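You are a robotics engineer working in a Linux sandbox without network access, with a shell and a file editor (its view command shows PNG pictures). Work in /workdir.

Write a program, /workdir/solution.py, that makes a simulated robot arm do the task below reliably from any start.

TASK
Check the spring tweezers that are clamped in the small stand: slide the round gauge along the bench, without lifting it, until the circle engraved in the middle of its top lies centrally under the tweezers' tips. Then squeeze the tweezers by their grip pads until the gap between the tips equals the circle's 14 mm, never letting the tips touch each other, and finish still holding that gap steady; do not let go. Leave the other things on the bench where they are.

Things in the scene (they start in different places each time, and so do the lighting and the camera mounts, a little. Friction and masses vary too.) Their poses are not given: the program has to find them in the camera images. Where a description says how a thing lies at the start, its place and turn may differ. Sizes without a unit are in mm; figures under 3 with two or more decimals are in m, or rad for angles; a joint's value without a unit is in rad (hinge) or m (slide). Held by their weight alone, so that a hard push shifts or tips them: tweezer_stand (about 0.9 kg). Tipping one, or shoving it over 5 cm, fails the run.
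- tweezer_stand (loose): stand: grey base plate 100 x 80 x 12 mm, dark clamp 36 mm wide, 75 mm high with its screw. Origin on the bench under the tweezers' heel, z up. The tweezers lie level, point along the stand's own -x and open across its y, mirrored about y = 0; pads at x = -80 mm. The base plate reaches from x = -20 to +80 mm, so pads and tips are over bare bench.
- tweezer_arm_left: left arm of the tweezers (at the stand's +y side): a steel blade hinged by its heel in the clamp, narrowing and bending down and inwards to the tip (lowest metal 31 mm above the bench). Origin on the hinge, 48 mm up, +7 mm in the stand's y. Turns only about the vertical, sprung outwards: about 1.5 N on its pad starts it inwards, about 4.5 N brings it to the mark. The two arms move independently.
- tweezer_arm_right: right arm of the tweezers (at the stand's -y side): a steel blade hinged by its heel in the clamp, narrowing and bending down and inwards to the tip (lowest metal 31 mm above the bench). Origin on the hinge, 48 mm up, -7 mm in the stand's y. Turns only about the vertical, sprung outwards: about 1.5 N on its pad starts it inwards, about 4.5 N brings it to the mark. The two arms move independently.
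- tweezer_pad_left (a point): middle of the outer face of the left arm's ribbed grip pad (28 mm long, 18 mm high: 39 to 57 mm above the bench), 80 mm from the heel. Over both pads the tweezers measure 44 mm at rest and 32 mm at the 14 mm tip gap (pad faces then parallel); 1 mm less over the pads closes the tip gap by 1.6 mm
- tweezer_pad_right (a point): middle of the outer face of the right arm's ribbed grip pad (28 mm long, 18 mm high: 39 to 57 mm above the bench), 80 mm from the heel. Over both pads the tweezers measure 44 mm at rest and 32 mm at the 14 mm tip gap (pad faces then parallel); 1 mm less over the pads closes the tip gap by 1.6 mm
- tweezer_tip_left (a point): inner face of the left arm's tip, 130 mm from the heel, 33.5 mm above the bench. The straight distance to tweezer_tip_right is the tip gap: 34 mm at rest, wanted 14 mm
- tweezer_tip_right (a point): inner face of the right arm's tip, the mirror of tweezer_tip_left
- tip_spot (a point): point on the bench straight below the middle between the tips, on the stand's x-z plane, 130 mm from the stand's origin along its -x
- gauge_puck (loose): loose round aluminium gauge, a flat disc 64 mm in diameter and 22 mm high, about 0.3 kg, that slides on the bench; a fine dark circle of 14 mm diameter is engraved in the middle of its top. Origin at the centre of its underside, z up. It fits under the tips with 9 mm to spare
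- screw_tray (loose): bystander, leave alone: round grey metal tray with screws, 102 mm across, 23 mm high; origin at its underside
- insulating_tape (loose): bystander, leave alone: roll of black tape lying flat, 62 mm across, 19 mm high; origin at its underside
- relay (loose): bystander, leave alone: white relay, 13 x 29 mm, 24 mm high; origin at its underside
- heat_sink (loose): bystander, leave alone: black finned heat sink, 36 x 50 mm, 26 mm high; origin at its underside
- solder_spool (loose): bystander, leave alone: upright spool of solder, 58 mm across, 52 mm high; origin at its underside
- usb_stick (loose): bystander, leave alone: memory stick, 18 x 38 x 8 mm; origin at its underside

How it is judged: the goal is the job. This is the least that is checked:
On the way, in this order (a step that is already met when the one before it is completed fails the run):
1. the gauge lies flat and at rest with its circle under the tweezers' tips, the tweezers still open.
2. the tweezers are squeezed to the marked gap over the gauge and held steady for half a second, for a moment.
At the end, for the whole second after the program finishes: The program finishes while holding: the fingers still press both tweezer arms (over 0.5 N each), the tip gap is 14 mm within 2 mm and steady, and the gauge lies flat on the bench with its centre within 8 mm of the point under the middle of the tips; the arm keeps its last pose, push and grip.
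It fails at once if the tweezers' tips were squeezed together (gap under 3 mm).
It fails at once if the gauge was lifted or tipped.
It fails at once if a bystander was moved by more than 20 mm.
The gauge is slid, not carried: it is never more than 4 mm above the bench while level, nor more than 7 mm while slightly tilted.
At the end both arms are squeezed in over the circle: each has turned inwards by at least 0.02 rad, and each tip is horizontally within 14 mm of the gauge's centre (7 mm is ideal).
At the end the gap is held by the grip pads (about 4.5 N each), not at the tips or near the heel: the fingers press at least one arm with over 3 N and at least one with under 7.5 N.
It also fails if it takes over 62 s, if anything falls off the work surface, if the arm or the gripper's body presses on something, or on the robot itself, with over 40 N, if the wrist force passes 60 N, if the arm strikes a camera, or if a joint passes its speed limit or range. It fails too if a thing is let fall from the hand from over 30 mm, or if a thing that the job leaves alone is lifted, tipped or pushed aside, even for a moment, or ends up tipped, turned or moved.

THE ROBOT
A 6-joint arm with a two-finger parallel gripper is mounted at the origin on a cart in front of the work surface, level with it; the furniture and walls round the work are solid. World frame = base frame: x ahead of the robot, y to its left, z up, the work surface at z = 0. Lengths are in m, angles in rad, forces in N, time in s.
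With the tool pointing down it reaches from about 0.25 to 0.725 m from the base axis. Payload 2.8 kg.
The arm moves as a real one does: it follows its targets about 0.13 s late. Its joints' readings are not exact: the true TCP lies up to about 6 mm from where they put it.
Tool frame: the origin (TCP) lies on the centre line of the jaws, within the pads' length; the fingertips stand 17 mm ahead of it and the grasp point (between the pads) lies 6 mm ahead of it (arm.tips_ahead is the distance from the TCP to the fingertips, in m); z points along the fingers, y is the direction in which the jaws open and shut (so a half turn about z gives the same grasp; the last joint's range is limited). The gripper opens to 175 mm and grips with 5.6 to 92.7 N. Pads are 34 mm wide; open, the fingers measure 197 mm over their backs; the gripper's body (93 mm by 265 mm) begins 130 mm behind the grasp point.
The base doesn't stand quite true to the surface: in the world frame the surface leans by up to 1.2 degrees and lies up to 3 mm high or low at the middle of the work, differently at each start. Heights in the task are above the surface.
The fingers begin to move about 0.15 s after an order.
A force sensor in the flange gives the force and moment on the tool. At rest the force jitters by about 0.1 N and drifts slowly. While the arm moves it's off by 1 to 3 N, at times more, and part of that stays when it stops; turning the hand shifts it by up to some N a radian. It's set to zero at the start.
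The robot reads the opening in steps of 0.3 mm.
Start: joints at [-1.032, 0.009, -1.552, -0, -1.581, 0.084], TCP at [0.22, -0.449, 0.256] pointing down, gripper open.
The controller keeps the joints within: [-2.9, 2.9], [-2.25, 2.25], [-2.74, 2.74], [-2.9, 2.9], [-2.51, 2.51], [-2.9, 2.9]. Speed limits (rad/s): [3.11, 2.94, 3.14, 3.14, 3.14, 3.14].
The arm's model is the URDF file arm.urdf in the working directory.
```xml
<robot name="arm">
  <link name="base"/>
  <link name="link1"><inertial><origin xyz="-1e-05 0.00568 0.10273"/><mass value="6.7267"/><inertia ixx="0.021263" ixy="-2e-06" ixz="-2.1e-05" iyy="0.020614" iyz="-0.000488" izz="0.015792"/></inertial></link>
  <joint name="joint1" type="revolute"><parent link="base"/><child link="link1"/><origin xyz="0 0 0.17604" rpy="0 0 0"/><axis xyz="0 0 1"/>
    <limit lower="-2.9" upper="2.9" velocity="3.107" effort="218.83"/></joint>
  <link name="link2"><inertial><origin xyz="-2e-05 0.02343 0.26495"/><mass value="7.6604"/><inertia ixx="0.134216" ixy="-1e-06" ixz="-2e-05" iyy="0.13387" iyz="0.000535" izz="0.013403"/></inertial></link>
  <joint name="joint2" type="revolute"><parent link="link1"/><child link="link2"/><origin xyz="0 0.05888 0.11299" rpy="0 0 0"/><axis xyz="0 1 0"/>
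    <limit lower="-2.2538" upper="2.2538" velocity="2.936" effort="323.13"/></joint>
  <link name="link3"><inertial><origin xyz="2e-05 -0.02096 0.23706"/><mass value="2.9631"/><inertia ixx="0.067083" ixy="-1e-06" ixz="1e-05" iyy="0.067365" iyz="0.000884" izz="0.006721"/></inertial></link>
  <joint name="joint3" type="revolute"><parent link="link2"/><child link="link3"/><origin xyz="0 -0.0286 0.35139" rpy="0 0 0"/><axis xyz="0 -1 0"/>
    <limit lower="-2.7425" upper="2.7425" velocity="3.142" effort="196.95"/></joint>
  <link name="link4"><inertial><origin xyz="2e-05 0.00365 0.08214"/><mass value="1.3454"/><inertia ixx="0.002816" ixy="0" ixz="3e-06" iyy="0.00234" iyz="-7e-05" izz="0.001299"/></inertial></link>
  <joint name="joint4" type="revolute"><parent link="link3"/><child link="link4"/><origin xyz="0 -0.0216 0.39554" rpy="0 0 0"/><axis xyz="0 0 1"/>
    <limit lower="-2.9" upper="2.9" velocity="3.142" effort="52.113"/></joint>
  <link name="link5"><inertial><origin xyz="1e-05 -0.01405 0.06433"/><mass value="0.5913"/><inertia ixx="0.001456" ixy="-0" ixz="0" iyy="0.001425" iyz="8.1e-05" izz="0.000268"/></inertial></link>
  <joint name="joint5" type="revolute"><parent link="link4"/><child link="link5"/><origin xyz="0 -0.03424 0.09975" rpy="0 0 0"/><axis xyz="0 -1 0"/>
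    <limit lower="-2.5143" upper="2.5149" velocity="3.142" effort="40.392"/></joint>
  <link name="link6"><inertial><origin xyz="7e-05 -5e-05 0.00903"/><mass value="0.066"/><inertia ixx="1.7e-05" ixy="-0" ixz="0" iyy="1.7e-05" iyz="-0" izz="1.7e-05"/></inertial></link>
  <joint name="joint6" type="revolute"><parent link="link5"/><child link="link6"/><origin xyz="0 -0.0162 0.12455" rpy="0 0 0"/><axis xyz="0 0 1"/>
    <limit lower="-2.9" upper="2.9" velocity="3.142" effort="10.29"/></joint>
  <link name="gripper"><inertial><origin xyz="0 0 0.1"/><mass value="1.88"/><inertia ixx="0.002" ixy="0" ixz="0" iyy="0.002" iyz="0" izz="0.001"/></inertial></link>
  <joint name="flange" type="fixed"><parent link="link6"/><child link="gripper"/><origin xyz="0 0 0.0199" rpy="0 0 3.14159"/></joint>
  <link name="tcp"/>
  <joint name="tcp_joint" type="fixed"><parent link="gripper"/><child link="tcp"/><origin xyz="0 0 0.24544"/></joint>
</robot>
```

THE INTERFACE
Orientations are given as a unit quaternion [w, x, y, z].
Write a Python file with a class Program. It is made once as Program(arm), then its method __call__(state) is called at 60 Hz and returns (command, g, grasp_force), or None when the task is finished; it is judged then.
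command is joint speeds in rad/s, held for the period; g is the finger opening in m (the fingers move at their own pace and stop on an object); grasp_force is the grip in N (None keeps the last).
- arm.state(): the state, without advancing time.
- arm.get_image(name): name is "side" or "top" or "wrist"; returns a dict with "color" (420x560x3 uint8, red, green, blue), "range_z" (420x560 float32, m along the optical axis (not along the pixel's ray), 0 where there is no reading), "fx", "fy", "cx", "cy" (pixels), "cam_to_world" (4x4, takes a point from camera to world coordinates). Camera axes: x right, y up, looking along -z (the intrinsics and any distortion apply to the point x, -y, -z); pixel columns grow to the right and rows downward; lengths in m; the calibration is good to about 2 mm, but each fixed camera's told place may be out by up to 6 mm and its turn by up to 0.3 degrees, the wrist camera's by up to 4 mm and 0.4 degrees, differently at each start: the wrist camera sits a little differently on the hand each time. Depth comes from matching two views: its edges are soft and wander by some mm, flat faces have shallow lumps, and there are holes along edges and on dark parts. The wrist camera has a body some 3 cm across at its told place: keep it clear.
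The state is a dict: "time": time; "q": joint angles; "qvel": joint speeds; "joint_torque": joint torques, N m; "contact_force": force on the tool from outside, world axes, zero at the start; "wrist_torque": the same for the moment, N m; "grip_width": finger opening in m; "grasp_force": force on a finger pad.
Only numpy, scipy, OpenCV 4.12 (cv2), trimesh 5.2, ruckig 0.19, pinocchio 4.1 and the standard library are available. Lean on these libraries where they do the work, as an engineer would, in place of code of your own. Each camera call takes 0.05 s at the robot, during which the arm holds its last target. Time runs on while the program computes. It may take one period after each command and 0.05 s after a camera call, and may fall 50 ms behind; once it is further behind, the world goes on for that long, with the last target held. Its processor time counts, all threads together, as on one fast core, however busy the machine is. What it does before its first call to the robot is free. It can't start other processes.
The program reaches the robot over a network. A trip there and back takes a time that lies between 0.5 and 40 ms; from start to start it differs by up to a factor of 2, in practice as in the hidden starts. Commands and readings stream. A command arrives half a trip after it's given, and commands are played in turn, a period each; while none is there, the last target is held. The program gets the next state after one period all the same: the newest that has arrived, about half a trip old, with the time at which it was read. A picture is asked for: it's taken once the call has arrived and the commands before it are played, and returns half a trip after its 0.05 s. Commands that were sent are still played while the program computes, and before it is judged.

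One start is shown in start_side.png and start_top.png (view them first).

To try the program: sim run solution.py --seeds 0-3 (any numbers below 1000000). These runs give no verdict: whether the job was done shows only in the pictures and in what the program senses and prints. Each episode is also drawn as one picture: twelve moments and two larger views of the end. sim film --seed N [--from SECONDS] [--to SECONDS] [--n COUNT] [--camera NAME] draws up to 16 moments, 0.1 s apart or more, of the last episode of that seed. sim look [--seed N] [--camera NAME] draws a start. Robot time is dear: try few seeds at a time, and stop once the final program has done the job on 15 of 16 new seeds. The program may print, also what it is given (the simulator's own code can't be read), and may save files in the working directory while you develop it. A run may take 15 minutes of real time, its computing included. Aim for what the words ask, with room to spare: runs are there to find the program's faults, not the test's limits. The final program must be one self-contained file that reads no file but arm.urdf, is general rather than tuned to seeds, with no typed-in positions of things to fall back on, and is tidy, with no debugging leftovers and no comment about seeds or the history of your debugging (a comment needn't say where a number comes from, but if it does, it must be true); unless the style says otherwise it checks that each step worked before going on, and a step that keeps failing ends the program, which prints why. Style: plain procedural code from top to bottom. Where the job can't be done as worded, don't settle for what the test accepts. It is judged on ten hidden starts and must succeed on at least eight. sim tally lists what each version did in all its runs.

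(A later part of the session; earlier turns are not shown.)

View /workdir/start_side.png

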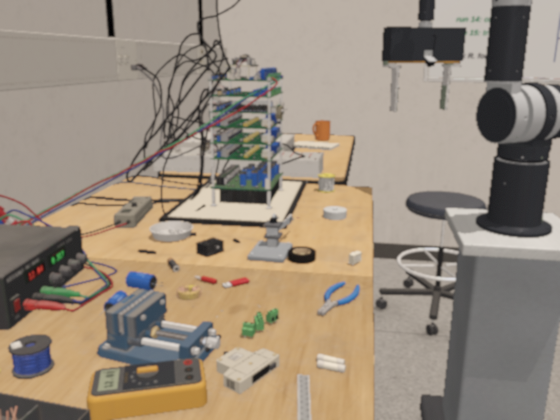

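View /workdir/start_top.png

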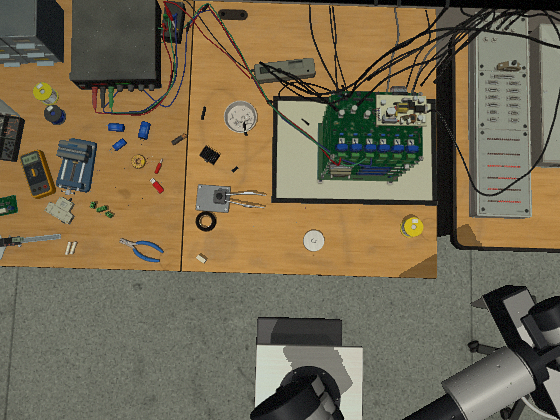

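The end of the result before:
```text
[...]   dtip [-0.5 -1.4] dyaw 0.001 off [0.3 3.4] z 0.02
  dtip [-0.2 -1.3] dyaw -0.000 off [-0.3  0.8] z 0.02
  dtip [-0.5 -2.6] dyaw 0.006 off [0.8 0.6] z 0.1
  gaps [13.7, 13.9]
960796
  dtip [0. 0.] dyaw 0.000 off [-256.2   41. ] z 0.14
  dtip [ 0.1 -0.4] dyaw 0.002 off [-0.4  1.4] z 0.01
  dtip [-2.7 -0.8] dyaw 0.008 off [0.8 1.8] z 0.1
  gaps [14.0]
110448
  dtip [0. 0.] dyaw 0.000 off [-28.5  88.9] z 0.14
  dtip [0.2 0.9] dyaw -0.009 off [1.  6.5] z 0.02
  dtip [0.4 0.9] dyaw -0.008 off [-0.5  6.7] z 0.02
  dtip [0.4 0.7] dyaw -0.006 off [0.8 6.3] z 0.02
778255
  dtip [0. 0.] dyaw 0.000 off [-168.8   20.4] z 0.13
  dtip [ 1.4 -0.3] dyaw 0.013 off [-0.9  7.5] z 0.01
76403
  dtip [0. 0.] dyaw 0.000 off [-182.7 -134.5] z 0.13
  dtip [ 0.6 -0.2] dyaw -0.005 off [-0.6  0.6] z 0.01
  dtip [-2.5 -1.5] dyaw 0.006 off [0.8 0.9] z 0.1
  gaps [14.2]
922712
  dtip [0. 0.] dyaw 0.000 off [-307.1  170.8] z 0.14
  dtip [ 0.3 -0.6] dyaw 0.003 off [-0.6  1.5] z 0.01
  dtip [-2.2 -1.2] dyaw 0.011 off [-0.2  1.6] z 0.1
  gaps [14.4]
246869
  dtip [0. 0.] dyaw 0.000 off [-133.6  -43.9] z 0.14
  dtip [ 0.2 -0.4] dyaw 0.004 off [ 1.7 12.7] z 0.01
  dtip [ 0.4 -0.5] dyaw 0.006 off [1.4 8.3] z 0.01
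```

```bash
cd /workdir; sed -n '1,48p;265,700p' solution.py; awk 'length>110' solution.py
```

```bash
cd /workdir; sim run solution.py --seeds 200-207 | grep -v -e drawn -e printed | sed 's/peaks (.*): //'
```

```text
"""Slide the gauge under the tweezers' tips, then squeeze the tweezers to 14 mm and hold.

Places are given in the bench frame: the world frame, tilted and lifted onto the measured
bench top. A hand pose is (x, y, height of the fingertips, yaw); the stand's is (x, y, yaw).
Steps that take time are generators yielding one command per period; job() lists them in order.
"""
from types import SimpleNamespace

import cv2
import numpy as np
import pinocchio as pin
from ruckig import InputParameter, Ruckig, Trajectory
from scipy import ndimage, sparse
from scipy.sparse.csgraph import dijkstra

cv2.setNumThreads(1)

DT = 1 / 60
MODEL = pin.buildModelFromUrdf("arm.urdf")
DATA = MODEL.createData()
TCP = MODEL.getFrameId("tcp")

GAUGE_RADIUS, GAUGE_HEIGHT, CIRCLE_RADIUS = 0.032, 0.022, 0.007
TIP_X, PAD_X = -0.130, -0.080       # along the stand's x
HINGE_HEIGHT = 0.048
PADS_AT_REST, PADS_AT_MARK = 0.044, 0.032
GAP_AT_REST, GAP_AT_MARK = 0.034, 0.014
# One blade at rest in the stand's frame: x, |y|, lower edge, upper edge.
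BLADE = np.array([[-0.130, 0.018, 0.031, 0.036], [-0.094, 0.020, 0.039, 0.057],
                  [-0.066, 0.018, 0.039, 0.057], [-0.025, 0.0105, 0.042, 0.054]])

LOOK_HEIGHT = 0.135                 # fingertip heights
CLEAR_HEIGHT = 0.095
SLIDE_HEIGHTS = (0.008, 0.017)      # a deep hold on the gauge, or one that passes over low things
SQUEEZE_HEIGHT = 0.034
GAUGE_AHEAD = 0.009                 # the gauge is held this far towards the pads' front edge
BENCH_PRESS = 8.0                   # N, keeps the gauge on the bench while it slides
FINGER_FRONT = 0.0155               # tool x at which the depth picture shows the fingers' front
CENTRAL = CIRCLE_RADIUS / 2         # further than this from the tip spot is reported as off centre
YAW_LEVER = 0.12                    # m of path that one radian of yaw counts as

MAP_ORIGIN, MAP_SIZE = np.array([0.1, -0.7]), np.array([0.8, 1.4])
FINE, COARSE = 0.001, 0.004         # map cells


class Failed(Exception):
    """A step can't be completed; the message says why."""

                                     radius < GAUGE_RADIUS + 0.014)
    matches = []
    for yaw in np.radians(np.arange(0, 360, 6)):
        x, y = np.moveaxis(patch @ rot(yaw), -1, 0)
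        y = np.abs(y)
        shape = 0.012 * ((np.abs(x - 0.03) < 0.05) & (y < 0.04))
        shape[(x < 0) & (x > -0.12) & (np.abs(y - np.interp(x, *BLADE.T[:2])) < 0.005)] = 0.025
        shape[(np.abs(x - 0.004) < 0.017) & (y < 0.018)] = 0.066
        window = (x > TIP_X) & (x < 0.09) & (y < np.where(x < -0.03, 0.03, 0.048))
        matches.append((*best_match(heights, places, ndimage.gaussian_filter(shape, 1), window), yaw))
    stand_misfit, origin, yaw = min(matches, key=lambda match: match[0])
    return gauge, np.r_[origin, wrist_yaw(yaw, origin)], max(gauge_misfit, stand_misfit), tall


def measure_camera_error(r, picture):
    """How far the wrist camera misplaces the open fingers, across the tool's axis."""
    x, y, z = points_in(tcp_in_world(r.state["q"]), picture)[picture.seen].T
    outwards = np.abs(y) - r.state["grip_width"] / 2
    finger = (np.abs(z + 0.02) < 0.025) & (np.abs(x) < 0.028) & (np.abs(outwards) < 0.02)
    faces = [y[finger & (np.abs(x) < 0.01) & (side * y > 0)] for side in (-1, 1)]
    if min(map(len, faces)) < 30:
        return None
    sideways = np.mean([np.median(face) for face in faces])
    outwards = np.abs(y - sideways) - r.state["grip_width"] / 2
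    fronts = x[finger & (outwards > 0.003) & (outwards < 0.009)]
    return np.array([np.median(fronts) - FINGER_FRONT, sideways, 0]) if len(fronts) > 30 else None


def measure_gauge(r, picture):
    """The centre of the engraved circle near the gauge's last known place, or None."""
    cell = 0.0004
    places = grid(r.gauge - 0.04, 0.08, cell)
    grey = np.log(sample(r, picture, picture.grey, places, GAUGE_HEIGHT) + 10)
    lines = np.minimum(cv2.morphologyEx(grey, cv2.MORPH_BLACKHAT, np.ones((9, 9))), 0.2)
    off_ring = np.linalg.norm(grid(-0.01, 0.02, cell), axis=-1) - CIRCLE_RADIUS
    ring, band = np.exp(-(off_ring / 0.0006) ** 2), np.abs(off_ring) < 0.003
    score = cv2.filter2D(lines, -1, ring / ring.sum() - band / band.sum())
    heights = sample(r, picture, points_in(r.bench, picture)[..., 2], places, GAUGE_HEIGHT)
    score[cv2.blur(np.float32(heights > GAUGE_HEIGHT - 0.006), (75, 75)) < 0.9] = 0
    best = np.unravel_index(score.argmax(), score.shape)
    return places[best] if score[best] > 0.03 else None


def blade_outline(r, picture, stand, length):
    """A grid (x, y) in the stand's frame, back from the tips, and how much of each cell is blade."""
    local = grid([TIP_X + 0.003, -0.028], [length, 0.056], 0.00025)
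    x, y = np.moveaxis(local, -1, 0)
    heights = sample(r, picture, points_in(r.bench, picture)[..., 2], stand[:2] + local @ rot(stand[2]).T,
                     np.minimum(np.interp(x, BLADE[:, 0], BLADE[:, 3]), HINGE_HEIGHT))
    blade = np.clip((heights - GAUGE_HEIGHT - 0.004) / 0.008, 0, 1)
    return x, y, blade * (blade[:, :1] + blade[:, -1:] == 0)    # not the rows that a finger reaches into


def measure_stand(r, picture):
    """The stand's pose from the open tweezers' pads and upper edges, then their outline, or None."""
    points = points_in(r.bench, picture)[picture.seen]
    points = points[(points[:, 2] > 0.046) & (points[:, 2] < 0.061)]
    stand, z = r.stand.copy(), points[:, 2]
    for band in (0.022, 0.012, 0.006, 0.006):
        x, y = ((points[:, :2] - stand[:2]) @ rot(stand[2])).T
        on_blade = np.abs(np.abs(y) - np.interp(x, *BLADE.T[:2])) < band
        middles = []
        for station in np.arange(-0.098, -0.02, 0.004):
            cut = np.flatnonzero(on_blade & (np.abs(x - station) < 0.002))
            cut = cut[np.argsort(y[cut])]
            if len(cut) > 3 and np.diff(y[cut]).max() > 0.012:
                blades = np.split(cut, [np.diff(y[cut]).argmax() + 1])
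                edges = [y[blade][z[blade] > z[blade].max() - 0.002].mean() for blade in blades]
                middles.append((station, np.mean(edges)))
        on_pad = on_blade & (np.abs(x - PAD_X) < 0.014 + band)
        if len(middles) < 8 or on_pad.sum() < 40:
            return None
        on_pad &= z > np.percentile(z[on_pad], 80) - 0.0012
        slope, offset = np.polyfit(*np.transpose(middles), 1)
        shift = np.mean(np.percentile(x[on_pad], [15, 85])) - PAD_X
        stand += np.r_[rot(stand[2]) @ [shift, offset + slope * shift], np.arctan(slope)]
    for _ in range(2):
        x, y, blade = blade_outline(r, picture, stand, 0.1)
        blade *= np.abs(np.abs(y) - np.interp(x, *BLADE.T[:2])) < 0.0065
        sides = np.array([blade * (y < 0), blade * (y > 0)])
        rows = np.all(sides.sum(axis=2) > 2, axis=0)
        if rows.sum() < 120:
            return None
        middles = np.mean((sides * y)[:, rows].sum(axis=2) / sides[:, rows].sum(axis=2), axis=0)
        slope, offset = np.polyfit(x[rows, 0], middles, 1)
        stand += np.r_[rot(stand[2]) @ [0, offset], np.arctan(slope)]
    return stand


def measure_tips(r, picture):
    """Each blade's y near its end, scaled so that a change is the travel of its tip, or None."""
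    x, y, blade = blade_outline(r, picture, r.stand, 0.015)
    sides = [blade * (y < 0), blade * (y > 0)]
    if min(side.sum() for side in sides) < 200:
        return None
    return np.array([np.average(y, weights=side) for side in sides]) * TIP_X / x.mean()


def observe(r, measure, picture, name):
    """Take a measurement from the picture, looking again if the thing doesn't show in it."""
    for _ in range(3):
        found = measure(r, picture)
        if found is not None:
            return found
        picture = yield from look(r)
    raise Failed(f"the wrist camera can't make out {name}")


# ---------------------------------------------------------------- room to move

def distance_map(blocked, cell):
    return (cv2.distanceTransform(np.uint8(~blocked), cv2.DIST_L2, cv2.DIST_MASK_PRECISE) - 0.5) * cell


def nearest_thing(distances, cell, xy, yaw, spots):
    """The least mapped distance over spots that are fixed in a frame at xy, turned by yaw."""
    least = np.inf
    x, y = np.moveaxis((xy - MAP_ORIGIN) / cell + 0.5, -1, 0)
    cos, sin = np.cos(yaw) / cell, np.sin(yaw) / cell
    for ahead, aside in spots:
        row = np.clip(np.int32(x + (cos * ahead - sin * aside)), 0, distances.shape[0] - 1)
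        column = np.clip(np.int32(y + (sin * ahead + cos * aside)), 0, distances.shape[1] - 1)
        least = np.minimum(least, distances[row, column])
    return least


def body_room(r, xy, yaw):
    """Room between tall things and the gripper's body and camera, less a safety margin."""
    spots = [(x, y) for x in (-0.03, 0.03) for y in np.linspace(-0.116, 0.116, 5)] + [(0.066, 0.022)]
    return nearest_thing(r.tall_map, COARSE, xy, yaw, spots) - 0.029


def gauge_room(r, xy):
    return nearest_thing(r.gauge_map, FINE, xy, 0.0, [(0, 0)]) - GAUGE_RADIUS - 0.0005


def finger_room(r, xy, yaw):
    """Room round the fingers while they hold the gauge at xy."""
    spots = [(x - GAUGE_AHEAD, side * (GAUGE_RADIUS + 0.007))
             for x in np.linspace(-0.013, 0.013, 4) for side in (-1, 1)]
    return nearest_thing(r.finger_map, FINE, xy, yaw, spots) - 0.009


def sliding_room(r, xy, yaw):
    """The least room of gauge, fingers and body (counted half); negative if out of reach."""
    hand = xy - rot(yaw) @ [GAUGE_AHEAD, 0]
    in_reach = ((np.abs(yaw - np.arctan2(hand[..., 1], hand[..., 0])) < 2.75)
                & (np.linalg.norm(hand, axis=-1) < 0.75))
    room = np.min([gauge_room(r, xy), finger_room(r, xy, yaw), body_room(r, hand, yaw) / 2], axis=0)
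    return np.where(in_reach, room, -1.0)


def map_obstacles(r, pictures, level):
    """Cells that no picture shows as bench that is clear above level, gauge and blades aside."""
    corner = np.minimum(r.gauge, r.stand[:2]) - 0.18
    first = np.maximum(np.rint((corner - MAP_ORIGIN) / FINE), 0).astype(int)
    count = ((np.abs(r.gauge - r.stand[:2]) + 0.36) / FINE).astype(int)
    blocked = np.ones(np.rint(MAP_SIZE / FINE).astype(int), bool)
    region = blocked[first[0]:first[0] + count[0], first[1]:first[1] + count[1]]
    places = grid(MAP_ORIGIN + first * FINE, (np.array(region.shape) - 1) * FINE, FINE)

    rim = np.array([r.gauge + rot(a) @ [GAUGE_RADIUS, 0] for a in np.arange(0, 6.3, 0.2)])
    prisms = [(rim, 0.0, GAUGE_HEIGHT)]
    for side in (-1, 1):
        line = r.stand[:2] + BLADE[:, :2] * [1, side] @ rot(r.stand[2]).T
        prisms += [(line[i:i + 2], *BLADE[i:i + 2, 2:].T) for i in range(len(BLADE) - 1)]
    for picture in pictures:
        known = np.zeros(picture.seen.shape, np.uint8)
        for outline, bottom, top in prisms:
            corners = np.vstack([pixels_of(r, picture, outline, z) for z in (bottom, top)])
            cv2.fillConvexPoly(known, cv2.convexHull(np.int32(np.rint(corners))), 1)
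        known = cv2.dilate(known, cv2.getStructuringElement(cv2.MORPH_ELLIPSE, (15, 15))) > 0
        heights = np.float32(points_in(r.bench, picture)[..., 2])
        heights = cv2.medianBlur(fill_in(heights, known & (heights < 0.065)), 3)
        heights = sample(r, picture, heights, places, level)
        region &= (heights > level) | (heights < -0.01)
    patches, _ = ndimage.label(blocked)
    return blocked & (np.bincount(patches.ravel())[patches] > 120)      # specks aren't obstacles


def map_bench(r, pictures):
    """Distances to what the gauge must not touch, and to what the fingers must not."""
    r.gauge_map = distance_map(map_obstacles(r, pictures, 0.006), FINE)
    blocked = r.gauge_map < 0
    if r.slide_height > SLIDE_HEIGHTS[0]:
        high = map_obstacles(r, pictures, r.slide_height - 0.001)
        blocked &= distance_map(high, FINE) < 0.02
    half = BLADE[:, :2] + [-0.002, 0.004]
    outline = r.stand[:2] + np.vstack([half, half[::-1] * [1, -1]]) @ rot(r.stand[2]).T
    cells = np.int32(np.rint((outline - MAP_ORIGIN) / FINE))
    r.finger_map = distance_map(cv2.fillPoly(np.uint8(blocked), [cells[:, ::-1].copy()], 1) > 0, FINE)


def resting_place(r, yaws):
    """The place nearest the tip spot that has room for the gauge, held at one of the yaws."""
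    spot = on_axis(r.stand, TIP_X)
    near = grid(spot - CIRCLE_RADIUS, 2 * CIRCLE_RADIUS, 0.00025).reshape(-1, 2)
    miss = np.linalg.norm(near - spot, axis=1)
    miss[np.max([sliding_room(r, near, yaw) for yaw in yaws], axis=0) <= 0] = np.inf
    if miss.min() > CIRCLE_RADIUS:
        raise Failed("something that must stay put leaves no room for the gauge under the tips")
    return near[miss.argmin()]


def plan_slide(r):
    """A path of (gauge x, gauge y, hand yaw) to the tip spot that keeps away from everything."""
    yaws = r.stand[2] + np.radians(np.arange(-120, 121, 8))
    facing = np.abs(yaws - r.stand[2]) < 0.8
    goal = resting_place(r, yaws[facing])
    goal_cell = np.ceil((goal - np.minimum(goal, r.gauge) + 0.1) / COARSE).astype(int)
    places = grid(goal - goal_cell * COARSE, np.abs(goal - r.gauge) + 0.2, COARSE)
    start_cell = np.rint((r.gauge - places[0, 0]) / COARSE).astype(int)
    room = np.dstack([sliding_room(r, places, yaw) for yaw in yaws])
    cells = np.argwhere(room > 0)
    node = np.full(np.add(room.shape, 1), -1)       # the spare layer closes both ends of each axis
    node[tuple(cells.T)] = np.arange(len(cells))
    toll = 1 + (0.02 / (room[room > 0] + 0.002)) ** 2
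    edges = []
    for step in ((1, 0, 0), (0, 1, 0), (1, 1, 0), (1, -1, 0), (0, 0, 1)):
        other = node[tuple((cells + step).T)]
        one = np.flatnonzero(other >= 0)
        length = np.linalg.norm(np.multiply(step, [1, 1, 2]))
        edges.append((length * (toll[one] + toll[other[one]]), one, other[one]))
    cost, one, other = map(np.concatenate, zip(*edges))
    graph = sparse.csr_matrix((cost, (one, other)), shape=(len(cells), len(cells)))

    roomy = np.array([finger_room(r, r.gauge, yaw) > 0.004 for yaw in yaws])
    starts = node[tuple(start_cell)][:-1][roomy]
    ends = node[tuple(goal_cell)][:-1][facing]
    starts, ends = starts[starts >= 0], ends[ends >= 0]
    for end in ends[np.argsort(toll[ends])]:
        total, towards_end = dijkstra(graph, directed=False, indices=end, return_predecessors=True)
        if np.isfinite(total[starts]).any():
            break
    else:
        raise Failed("there is no free way along the bench from the gauge to the tips")
    route = [starts[np.argmin(total[starts] + 20 * toll[starts])]]
    while route[-1] != end:
        route.append(towards_end[route[-1]])
    row, column, turn = cells[route].T
    path = np.c_[places[row, column], yaws[turn]]
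    path[0, :2] = r.gauge
    return ndimage.gaussian_filter1d(np.pad(path, ((6, 6), (0, 0)), "edge"), 1.5, axis=0, mode="nearest")


# ---------------------------------------------------------------- the steps

def find_things(r):
    """Find gauge, stand and tall things roughly, from above."""
    for _ in range(3):
        r.gauge, r.stand, misfit, tall = read_top_picture(take_picture(r, "top", 2))
        if misfit < 0.011:
            break
    else:
        raise Failed("the top camera doesn't show both the gauge and the stand")
    places, hand = grid(MAP_ORIGIN, MAP_SIZE, COARSE), r.pose[:2]
    on_arm = np.clip(places @ hand / (hand @ hand), 0, 1)[..., None] * hand
    r.tall_map = distance_map(tall & (np.linalg.norm(places - on_arm, axis=-1) > 0.22), COARSE)


def survey(r):
    """Look closely along the way from the gauge to the tips; returns the pictures."""
    spot = on_axis(r.stand, TIP_X)
    pictures = []
    for place in np.linspace(r.gauge, spot, int(np.linalg.norm(spot - r.gauge) / 0.17) + 2):
        xy = place - rot(r.stand[2]) @ [0.025, 0]
        while body_room(r, xy, r.stand[2]) < 0.03:
            xy = xy * 0.99
        yield from travel(r, np.r_[xy, LOOK_HEIGHT, r.stand[2]])
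        pictures.append((yield from look(r)))
    r.camera_error = yield from observe(r, measure_camera_error, pictures[-1], "the fingers")
    for picture in pictures:
        picture.place.translation -= tcp_in_world(r.q).rotation @ r.camera_error
    r.bench = fit_bench(pictures)
    r.pose = hand_pose(r, r.q)
    for q in np.linspace(r.q, joints_for(r, r.pose), 15):
        yield from tick(r, q)
    rough = r.gauge + r.stand[:2]
    r.gauge = yield from observe(r, measure_gauge, pictures[0], "the gauge's circle")
    r.stand = yield from observe(r, measure_stand, pictures[-1], "the tweezers")
    top_camera_error = (rough - r.gauge - r.stand[:2]) / 2
    r.tall_map = ndimage.shift(r.tall_map, -top_camera_error / COARSE, order=1, mode="nearest")
    return pictures


def choose_slide(r, pictures):
    """Plan with the deepest hold on the gauge that leaves the fingers room."""
    for r.slide_height in SLIDE_HEIGHTS:
        map_bench(r, pictures)
        try:
            return plan_slide(r)
        except Failed:
            if r.slide_height == SLIDE_HEIGHTS[-1]:
                raise


def grip_gauge(r):
    """Close on the gauge; True if it is held."""
    r.free_force, r.drag = (yield from wait(r, 0.3)), np.zeros(2)
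    r.grip = 25.0
    yield from move_fingers(r, 2 * GAUGE_RADIUS - 0.008, 0.04)
    return abs(r.state["grip_width"] - 2 * GAUGE_RADIUS) < 0.004 and r.state["grasp_force"] > 5


def release_gauge(r):
    yield from move_fingers(r, 2 * GAUGE_RADIUS + 0.004, 0.03)
    if r.state["grasp_force"] > 2:
        raise Failed("the fingers don't come free of the gauge")


def take_gauge(r, yaw):
    """Straddle the gauge, feel for the bench, and grip the gauge's sides just above it."""
    r.opening = straddle = 2 * GAUGE_RADIUS + 0.011
    yield from travel(r, np.r_[r.gauge - rot(yaw) @ [GAUGE_AHEAD, 0], CLEAR_HEIGHT, yaw])
    for _ in range(2):
        r.gauge = yield from observe(r, measure_gauge, (yield from look(r)), "the gauge's circle")
        above = np.r_[r.gauge - rot(yaw) @ [GAUGE_AHEAD, 0], GAUGE_HEIGHT + 0.012, yaw]
        yield from follow(r, [r.pose, above], 0.15)
        if not (yield from lower(r, 0.007, 0.04, 8.0)) and (yield from lower(r, -0.008, 0.007, 4.0)):
            r.bench_felt = hand_pose(r, r.state["q"])[2]
            yield from rise(r, r.bench_felt + r.slide_height)
            if (yield from grip_gauge(r)):
                return
            yield from move_fingers(r, straddle, 0.1)
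        yield from rise(r, CLEAR_HEIGHT)
    raise Failed("the fingers can't get hold of the gauge")


def gauge_in_hand(r):
    """Where the closed fingers hold the gauge, which they centre between them."""
    hand = hand_pose(r, r.state["q"])
    return (r.gauge - hand[:2]) @ rot(hand[3]) * [1, 0]


def press_at(r, pose, press):
    """Spend one period at pose, its height giving way to the bench; returns the bench's push."""
    force = r.state["contact_force"] - r.free_force
    r.drag = r.drag + (force[:2] - r.drag) * DT     # follows friction and the sensor's drift
    if np.linalg.norm(force[:2] - r.drag) > 16 or force[2] > 38:
        yield from tick(r, r.state["q"])
        raise Failed("the gauge ran into something")
    r.pose = np.r_[pose[:2], r.pose[2] + 0.00013 * (force[2] - press) * DT, pose[3]]
    yield from tick(r, joints_for(r, r.pose))
    return force[2]


def slide(r, path):
    """Press the held gauge on the bench, take it along a path of (x, y, hand yaw), and ease off."""
    held_at = gauge_in_hand(r)
    for _ in range(round(4 / DT)):
        if (yield from press_at(r, r.pose, BENCH_PRESS)) > BENCH_PRESS / 2:
            break
    else:
        raise Failed("the gauge doesn't rest on the bench")
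    hand_path = [np.r_[[x, y] - rot(yaw) @ held_at, r.pose[2], yaw] for x, y, yaw in path]
    for pose in timed([r.pose] + hand_path, 0.05):
        yield from press_at(r, pose, BENCH_PRESS)
    # The drag holds the arm back by some mm; it catches up as the press goes.
    for _ in range(round(1.5 / DT)):
        if (yield from press_at(r, r.pose, -2.0)) < 1.0:
            break
    r.gauge = path[-1, :2]


def measure_both(r):
    """Measure gauge and tweezers in one picture; returns the gauge's offset from the tip spot."""
    picture = yield from look(r, 6)
    r.gauge = yield from observe(r, measure_gauge, picture, "the gauge's circle")
    r.stand = yield from observe(r, measure_stand, picture, "the tweezers")
    return r.gauge - on_axis(r.stand, TIP_X)


def centre_gauge(r):
    """Let go of the gauge, and nudge it until it lies as near under the tips as there is room for."""
    for nudges_left in (2, 1, 0):
        yield from release_gauge(r)
        miss = np.linalg.norm((yield from measure_both(r)))
        if miss < 0.0015 or (miss < CIRCLE_RADIUS and not nudges_left):
            return
        goal = resting_place(r, [r.pose[3]])
        if miss < min(np.linalg.norm(goal - on_axis(r.stand, TIP_X)) + 0.001, CIRCLE_RADIUS):
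            return
        if nudges_left and (yield from grip_gauge(r)):
            shift = goal - rot(r.pose[3]) @ gauge_in_hand(r) - hand_pose(r, r.state["q"])[:2]
            yield from follow(r, [r.pose, r.pose + np.r_[shift, 0, 0]], 0.01)
    raise Failed("the gauge won't settle under the tips")


def straddle_pads(r):
    """Bring the fingers down beside the pads, with the camera over the tips."""
    yield from rise(r, CLEAR_HEIGHT)
    r.opening, r.grip = 0.11, 12.0
    pads = on_axis(r.stand, PAD_X)
    yield from travel(r, np.r_[pads, CLEAR_HEIGHT, wrist_yaw(r.stand[2] + np.pi, pads)])
    for _ in range(2):
        if np.linalg.norm((yield from measure_both(r))) > CIRCLE_RADIUS + 0.002:
            raise Failed("the gauge didn't stay under the tips")
        pads = on_axis(r.stand, PAD_X)
        yield from move_fingers(r, PADS_AT_REST + 0.016, 0.1)
        yield from follow(r, [r.pose, np.r_[pads, 0.07, wrist_yaw(r.stand[2] + np.pi, pads)]], 0.1)
        if not (yield from lower(r, r.bench_felt + SQUEEZE_HEIGHT, 0.04, 7.0)):
            return
        yield from rise(r, CLEAR_HEIGHT)
        yield from move_fingers(r, 0.11, 0.1)
    raise Failed("the fingers can't get down beside the pads")


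def squeeze(r):
    """Close on the pads, trim opening and centring by the camera, and hold."""
    yield from move_fingers(r, PADS_AT_REST + 0.01, 0.04)
    at_rest = yield from observe(r, measure_tips, (yield from look(r, 10)), "the open tips")
    # The tips are aimed at the circle, but only by a little: a lopsided squeeze would turn the stand.
    along, across = (r.gauge - on_axis(r.stand, TIP_X)) @ rot(r.stand[2]) - [0, at_rest.mean()]
    opening, aim = PADS_AT_MARK, np.clip(across, -0.001, 0.001)
    for _ in range(5):
        yield from move_fingers(r, opening, 0.015)
        moved = (yield from observe(r, measure_tips, (yield from look(r, 10)), "the tips")) - at_rest
        gap, aside = GAP_AT_REST + moved[1] - moved[0], moved.mean() - aim
        if abs(gap - GAP_AT_MARK) < 0.0009 and abs(aside) < 0.001:
            break
        opening = np.clip(opening - 0.5 * (gap - GAP_AT_MARK) * PAD_X / TIP_X,
                          PADS_AT_MARK - 0.003, PADS_AT_MARK + 0.003)
        if abs(aside) > 0.0005:
            shift = rot(r.stand[2]) @ [0, -aside * PAD_X / TIP_X]
            yield from follow(r, [r.pose, r.pose + np.r_[shift, 0, 0]], 0.01)
    else:
        raise Failed(f"the tips won't settle at the mark (gap {gap * 1000:.1f} mm)")
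    width = r.state["grip_width"]
    yield from wait(r, 1.0)
    if abs(r.state["grip_width"] - width) > 0.0004 or not 3 < r.state["grasp_force"] < 7.5:
        raise Failed("the hold on the pads isn't steady")
    miss = np.hypot(along, across - moved.mean())
    if miss > CENTRAL:
        print("Not done as worded: the gauge could not be brought centrally under the tips.")
    print(f"Holding a gap of {gap * 1000:.1f} mm with {r.state['grasp_force']:.1f} N, "
          f"{miss * 1000:.1f} mm from the circle's centre.")
```

```text
seed 200: ran (46.83 s, 0.69 s of it while the program computed)
  {'wrist_N': 15.5, 'joint_speed': 0.67}
    Holding a gap of 14.2 mm with 4.6 N, 1.2 mm from the circle's centre.
seed 201: ran (39.12 s, 0.68 s of it while the program computed)
  {'wrist_N': 16.23, 'joint_speed': 0.67}
    Holding a gap of 14.4 mm with 4.5 N, 0.9 mm from the circle's centre.
seed 202: ran (36.85 s, 0.65 s of it while the program computed)
  {'wrist_N': 16.33, 'joint_speed': 0.66}
    Holding a gap of 14.0 mm with 4.6 N, 1.4 mm from the circle's centre.
seed 203: ran (40.35 s, 0.77 s of it while the program computed)
  {'wrist_N': 17.2, 'joint_speed': 0.68}
    Holding a gap of 13.7 mm with 4.5 N, 1.1 mm from the circle's centre.
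seed 204: ran (39.13 s, 0.66 s of it while the program computed)
  {'wrist_N': 18.77, 'joint_speed': 0.67}
    Holding a gap of 13.8 mm with 4.6 N, 1.4 mm from the circle's centre.
seed 205: ran (39.24 s, 0.66 s of it while the program computed)
  {'wrist_N': 16.09, 'joint_speed': 0.67}
    Holding a gap of 14.2 mm with 4.3 N, 0.9 mm from the circle's centre.
seed 206: ran (8.85 s, 0.57 s of it while the program computed)
  {'wrist_N': 2.29, 'joint_speed': 0.26}
    Stopped: something that must stay put leaves no room for the gauge under the tips.
seed 207: ran (41.3 s, 0.55 s of it while the program computed)
  {'wrist_N': 17.29, 'joint_speed': 0.67}
    Holding a gap of 13.9 mm with 4.6 N, 1.2 mm from the circle's centre.
8 run
```

```bash
cd /workdir; sim run solution.py --seeds 208-215 | grep -v -e drawn -e printed | sed 's/peaks (.*): //'; python -c "
import cv2,glob,numpy as np
F=[cv2.imread(sorted(glob.glob(f'pics/film_*_{s}.png'))[-1]) for s in range(200,216)]
for n,sl,k in(('m',np.s_[700:1010,150:550],1.15),('m2',np.s_[740:1000,740:1100],1.3)):
  a=[cv2.putText(f[sl].copy(),str(200+i),(5,20),0,.7,(255,0,0),2) for i,f in enumerate(F)]
  cv2.imwrite(f'pics/{n}.png',cv2.resize(np.vstack([np.hstack(a[i:i+4]) for i in range(0,16,4)]),None,fx=k,fy=k))"
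```

View /workdir/pics/m.png

```text
seed 208: ran (41.77 s, 0.8 s of it while the program computed)
  {'wrist_N': 15.3, 'joint_speed': 0.67}
    Holding a gap of 14.0 mm with 4.3 N, 0.8 mm from the circle's centre.
seed 209: ran (46.18 s, 0.82 s of it while the program computed)
  {'wrist_N': 16.73, 'joint_speed': 0.67}
    Not done as worded: the gauge could not be brought centrally under the tips.
    Holding a gap of 14.2 mm with 4.6 N, 4.2 mm from the circle's centre.
seed 210: ran (44.28 s, 0.58 s of it while the program computed)
  {'wrist_N': 16.67, 'joint_speed': 0.67}
    Holding a gap of 13.8 mm with 4.4 N, 1.2 mm from the circle's centre.
seed 211: ran (46.52 s, 0.68 s of it while the program computed)
  {'wrist_N': 19.43, 'joint_speed': 0.67}
    Holding a gap of 14.0 mm with 4.7 N, 2.0 mm from the circle's centre.
seed 212: ran (42.83 s, 0.45 s of it while the program computed)
  {'wrist_N': 17.8, 'joint_speed': 0.68}
    Holding a gap of 14.1 mm with 4.6 N, 1.6 mm from the circle's centre.
seed 213: ran (39.05 s, 0.57 s of it while the program computed)
  {'wrist_N': 16.72, 'joint_speed': 0.67}
    Holding a gap of 13.9 mm with 4.5 N, 2.3 mm from the circle's centre.
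seed 214: ran (8.77 s, 0.64 s of it while the program computed)
  {'wrist_N': 2.6, 'joint_speed': 0.27}
    Stopped: something that must stay put leaves no room for the gauge under the tips.
seed 215: ran (39.03 s, 0.43 s of it while the program computed)
  {'wrist_N': 18.93, 'joint_speed': 0.67}
    Holding a gap of 13.9 mm with 4.7 N, 0.9 mm from the circle's centre.
8 run
```

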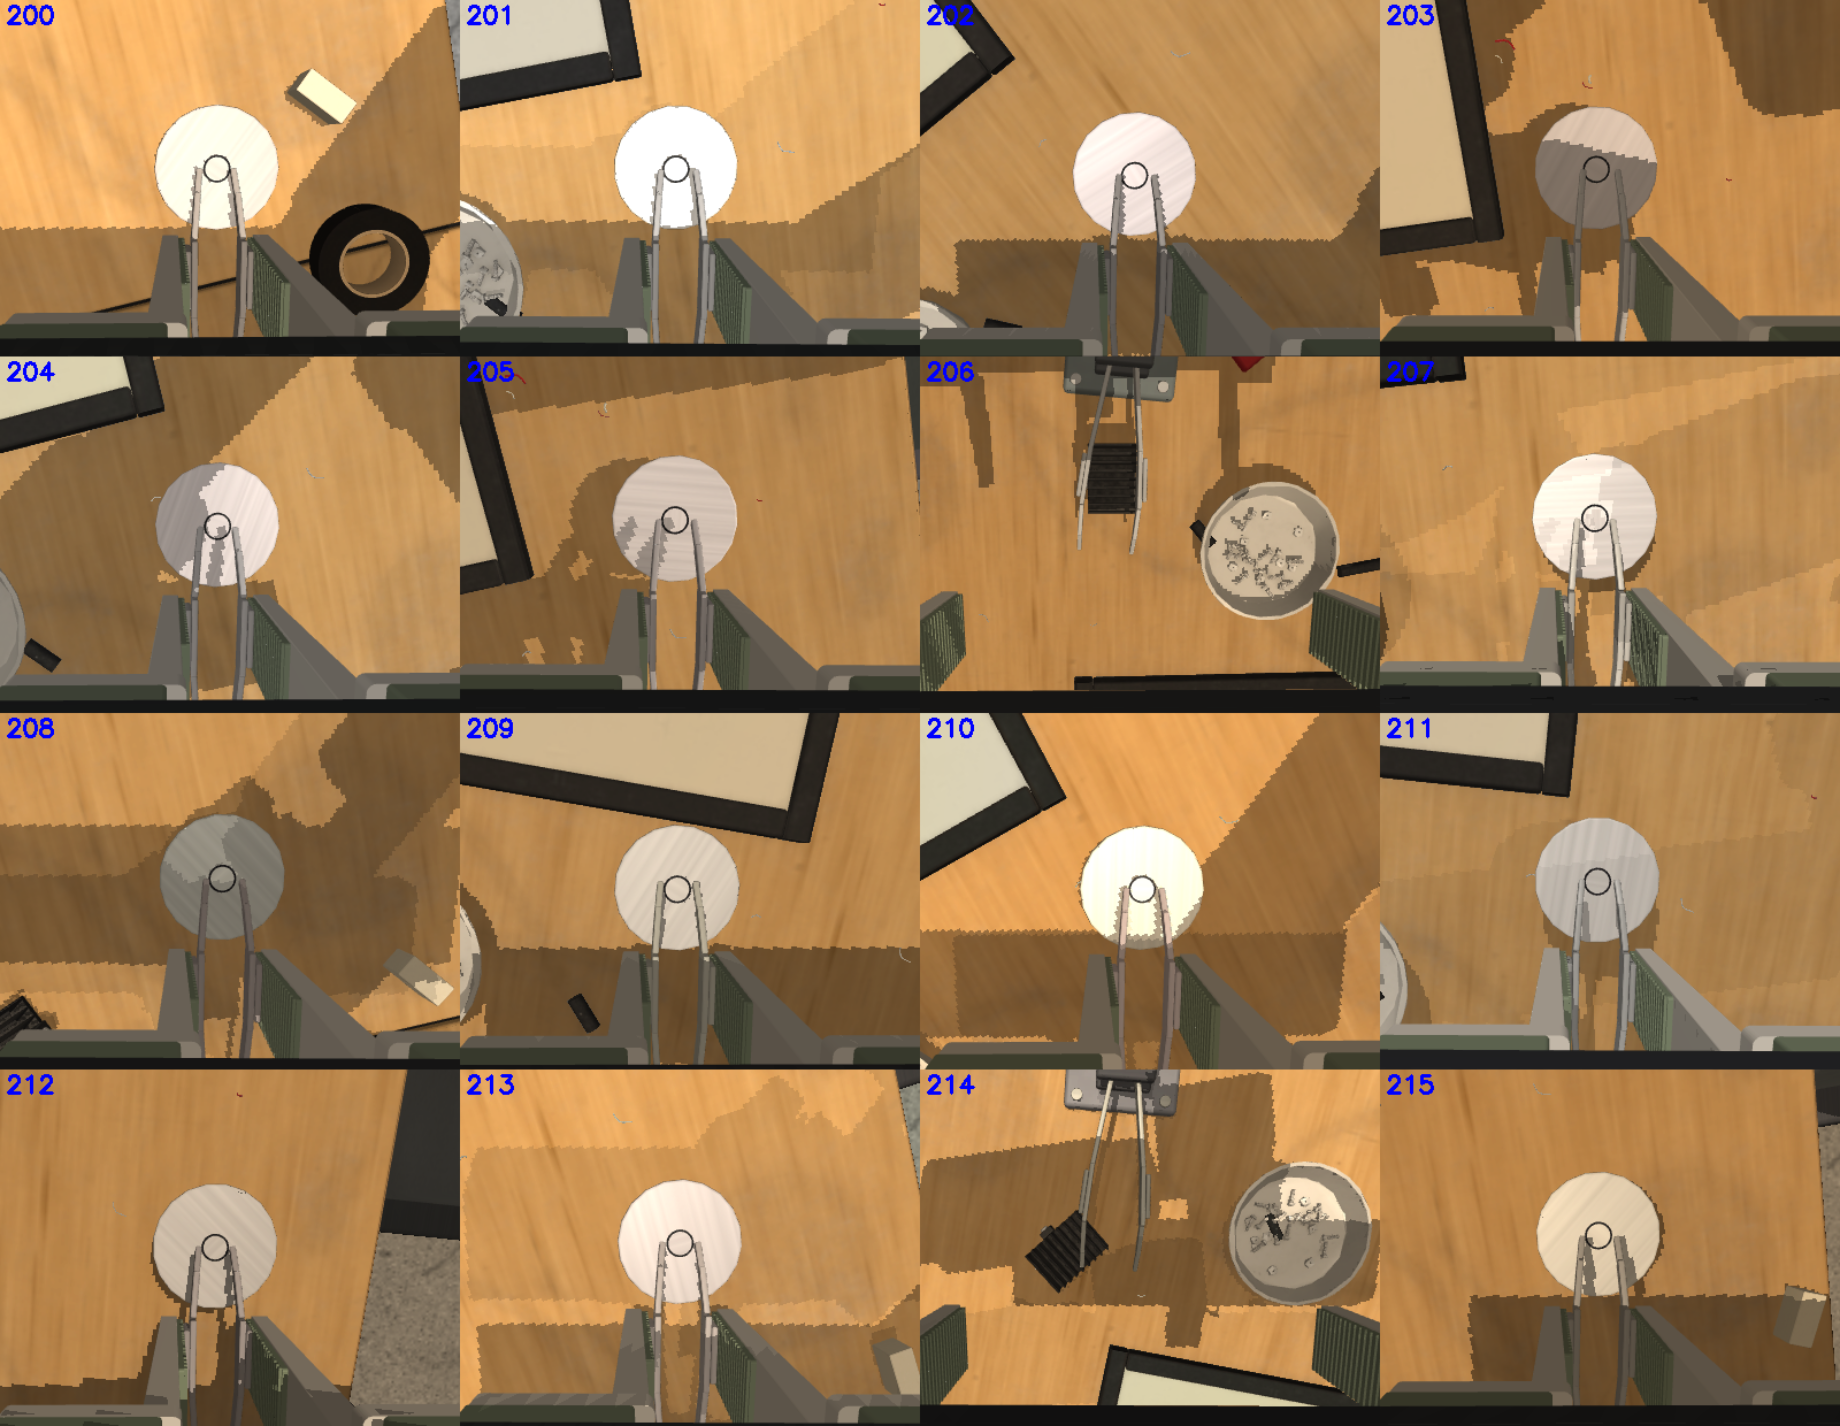

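```bash
cd /workdir; for s in 200 208 213 215; do sim film --seed $s --n 2 --camera top; done > /tmp/f.txt; cat /tmp/f.txt; python -c "
import cv2,re,numpy as np
F=[cv2.imread(p) for p in re.findall(r'/\S+png',open('/tmp/f.txt').read())];print(F[0].shape)
cv2.imwrite('pics/m.png',np.vstack(F))"; sim tally | tail -8; sed -n '700,760p' solution.py
```

View /workdir/pics/m.png

```text
picture: /workdir/pics/part_0_200.png
picture: /workdir/pics/part_1_208.png
picture: /workdir/pics/part_2_213.png
picture: /workdir/pics/part_3_215.png
(450, 1200, 3)
version 8, dev.py: 4 runs, on seeds 11,16,25,34; peak wrist force 17 N, highest fall 0 mm, largest shift of a thing to be left alone 0 mm
version 9, dev.py: 1 runs, on seeds 16; peak wrist force 16 N, highest fall 0 mm, largest shift of a thing to be left alone 0 mm
version 10, dev.py: 3 runs, on seeds 11,16,25; peak wrist force 18 N, highest fall 0 mm, largest shift of a thing to be left alone 0 mm
version 11, dev.py: 8 runs, on seeds 100-107; peak wrist force 21 N, highest fall 0 mm, largest shift of a thing to be left alone 0 mm
version 12, probe.py: 2 runs, on seeds 104,107; peak wrist force 22 N, highest fall 0 mm, largest shift of a thing to be left alone 0 mm
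version 13, probe.py: 1 runs, on seeds 107; peak wrist force 18 N, highest fall 0 mm, largest shift of a thing to be left alone 0 mm
version 14, dev.py: 5 runs, on seeds 19,23,36,102,107; peak wrist force 25 N, highest fall 0 mm, largest shift of a thing to be left alone 0 mm
version 15, solution.py as it stands: 16 runs, on seeds 200-215; peak wrist force 19 N, highest fall 0 mm, largest shift of a thing to be left alone 0 mm
          f"{miss * 1000:.1f} mm from the circle's centre.")


def job(arm, state):
    r = SimpleNamespace(arm=arm, state=state, q=np.array(state["q"]), opening=state["grip_width"],
                        grip=None, bench=pin.SE3.Identity(), camera_error=np.zeros(3))
    r.pose = hand_pose(r, r.q)
    try:
        find_things(r)
        pictures = yield from survey(r)
        path = choose_slide(r, pictures)
        yield from take_gauge(r, path[0, 2])
        yield from slide(r, path)
        yield from centre_gauge(r)
        yield from straddle_pads(r)
        yield from squeeze(r)
    except Failed as reason:
        print(f"Stopped: {reason}.")


class Program:
    def __init__(self, arm):
        self.arm, self.steps = arm, None

    def __call__(self, state):
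        try:
            if self.steps is None:
                self.steps = job(self.arm, state)
                return next(self.steps)
            return self.steps.send(state)
        except StopIteration:
            return None
```

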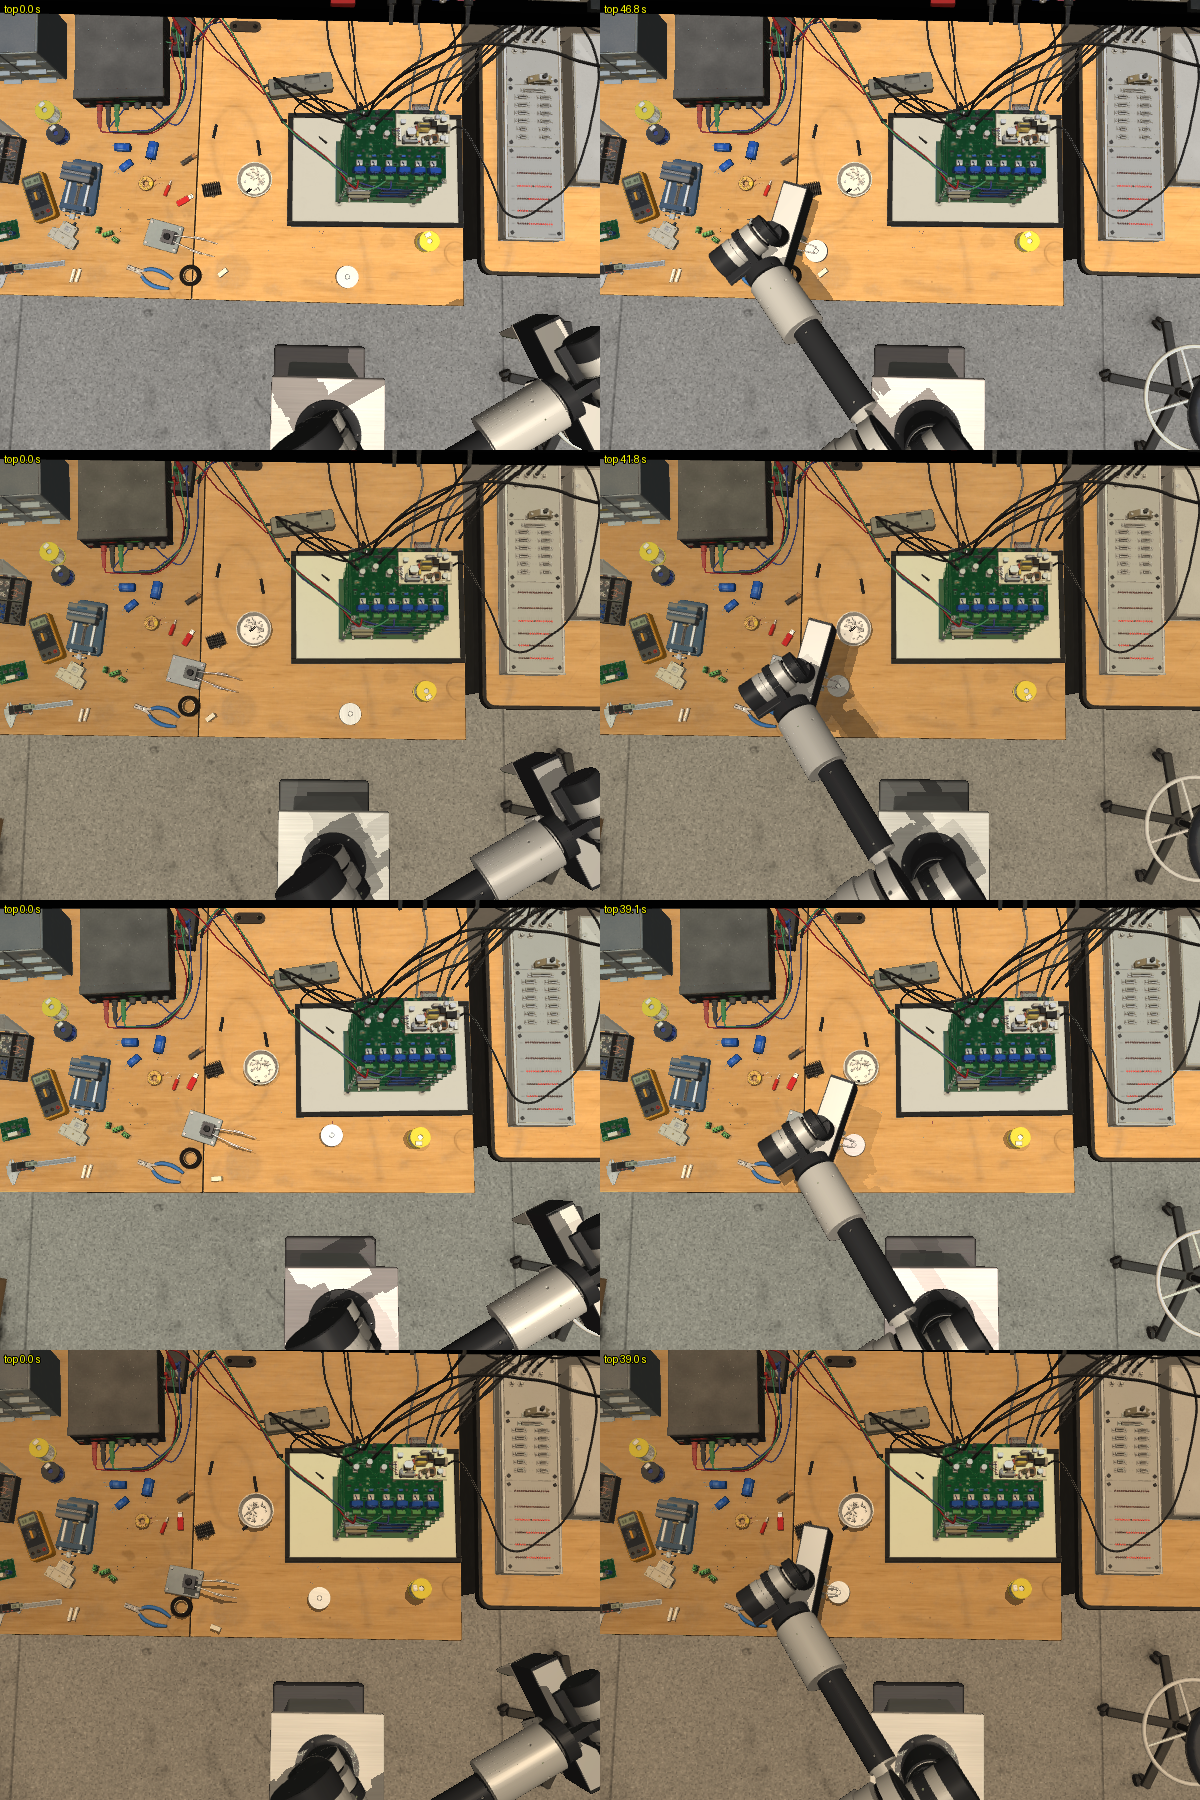

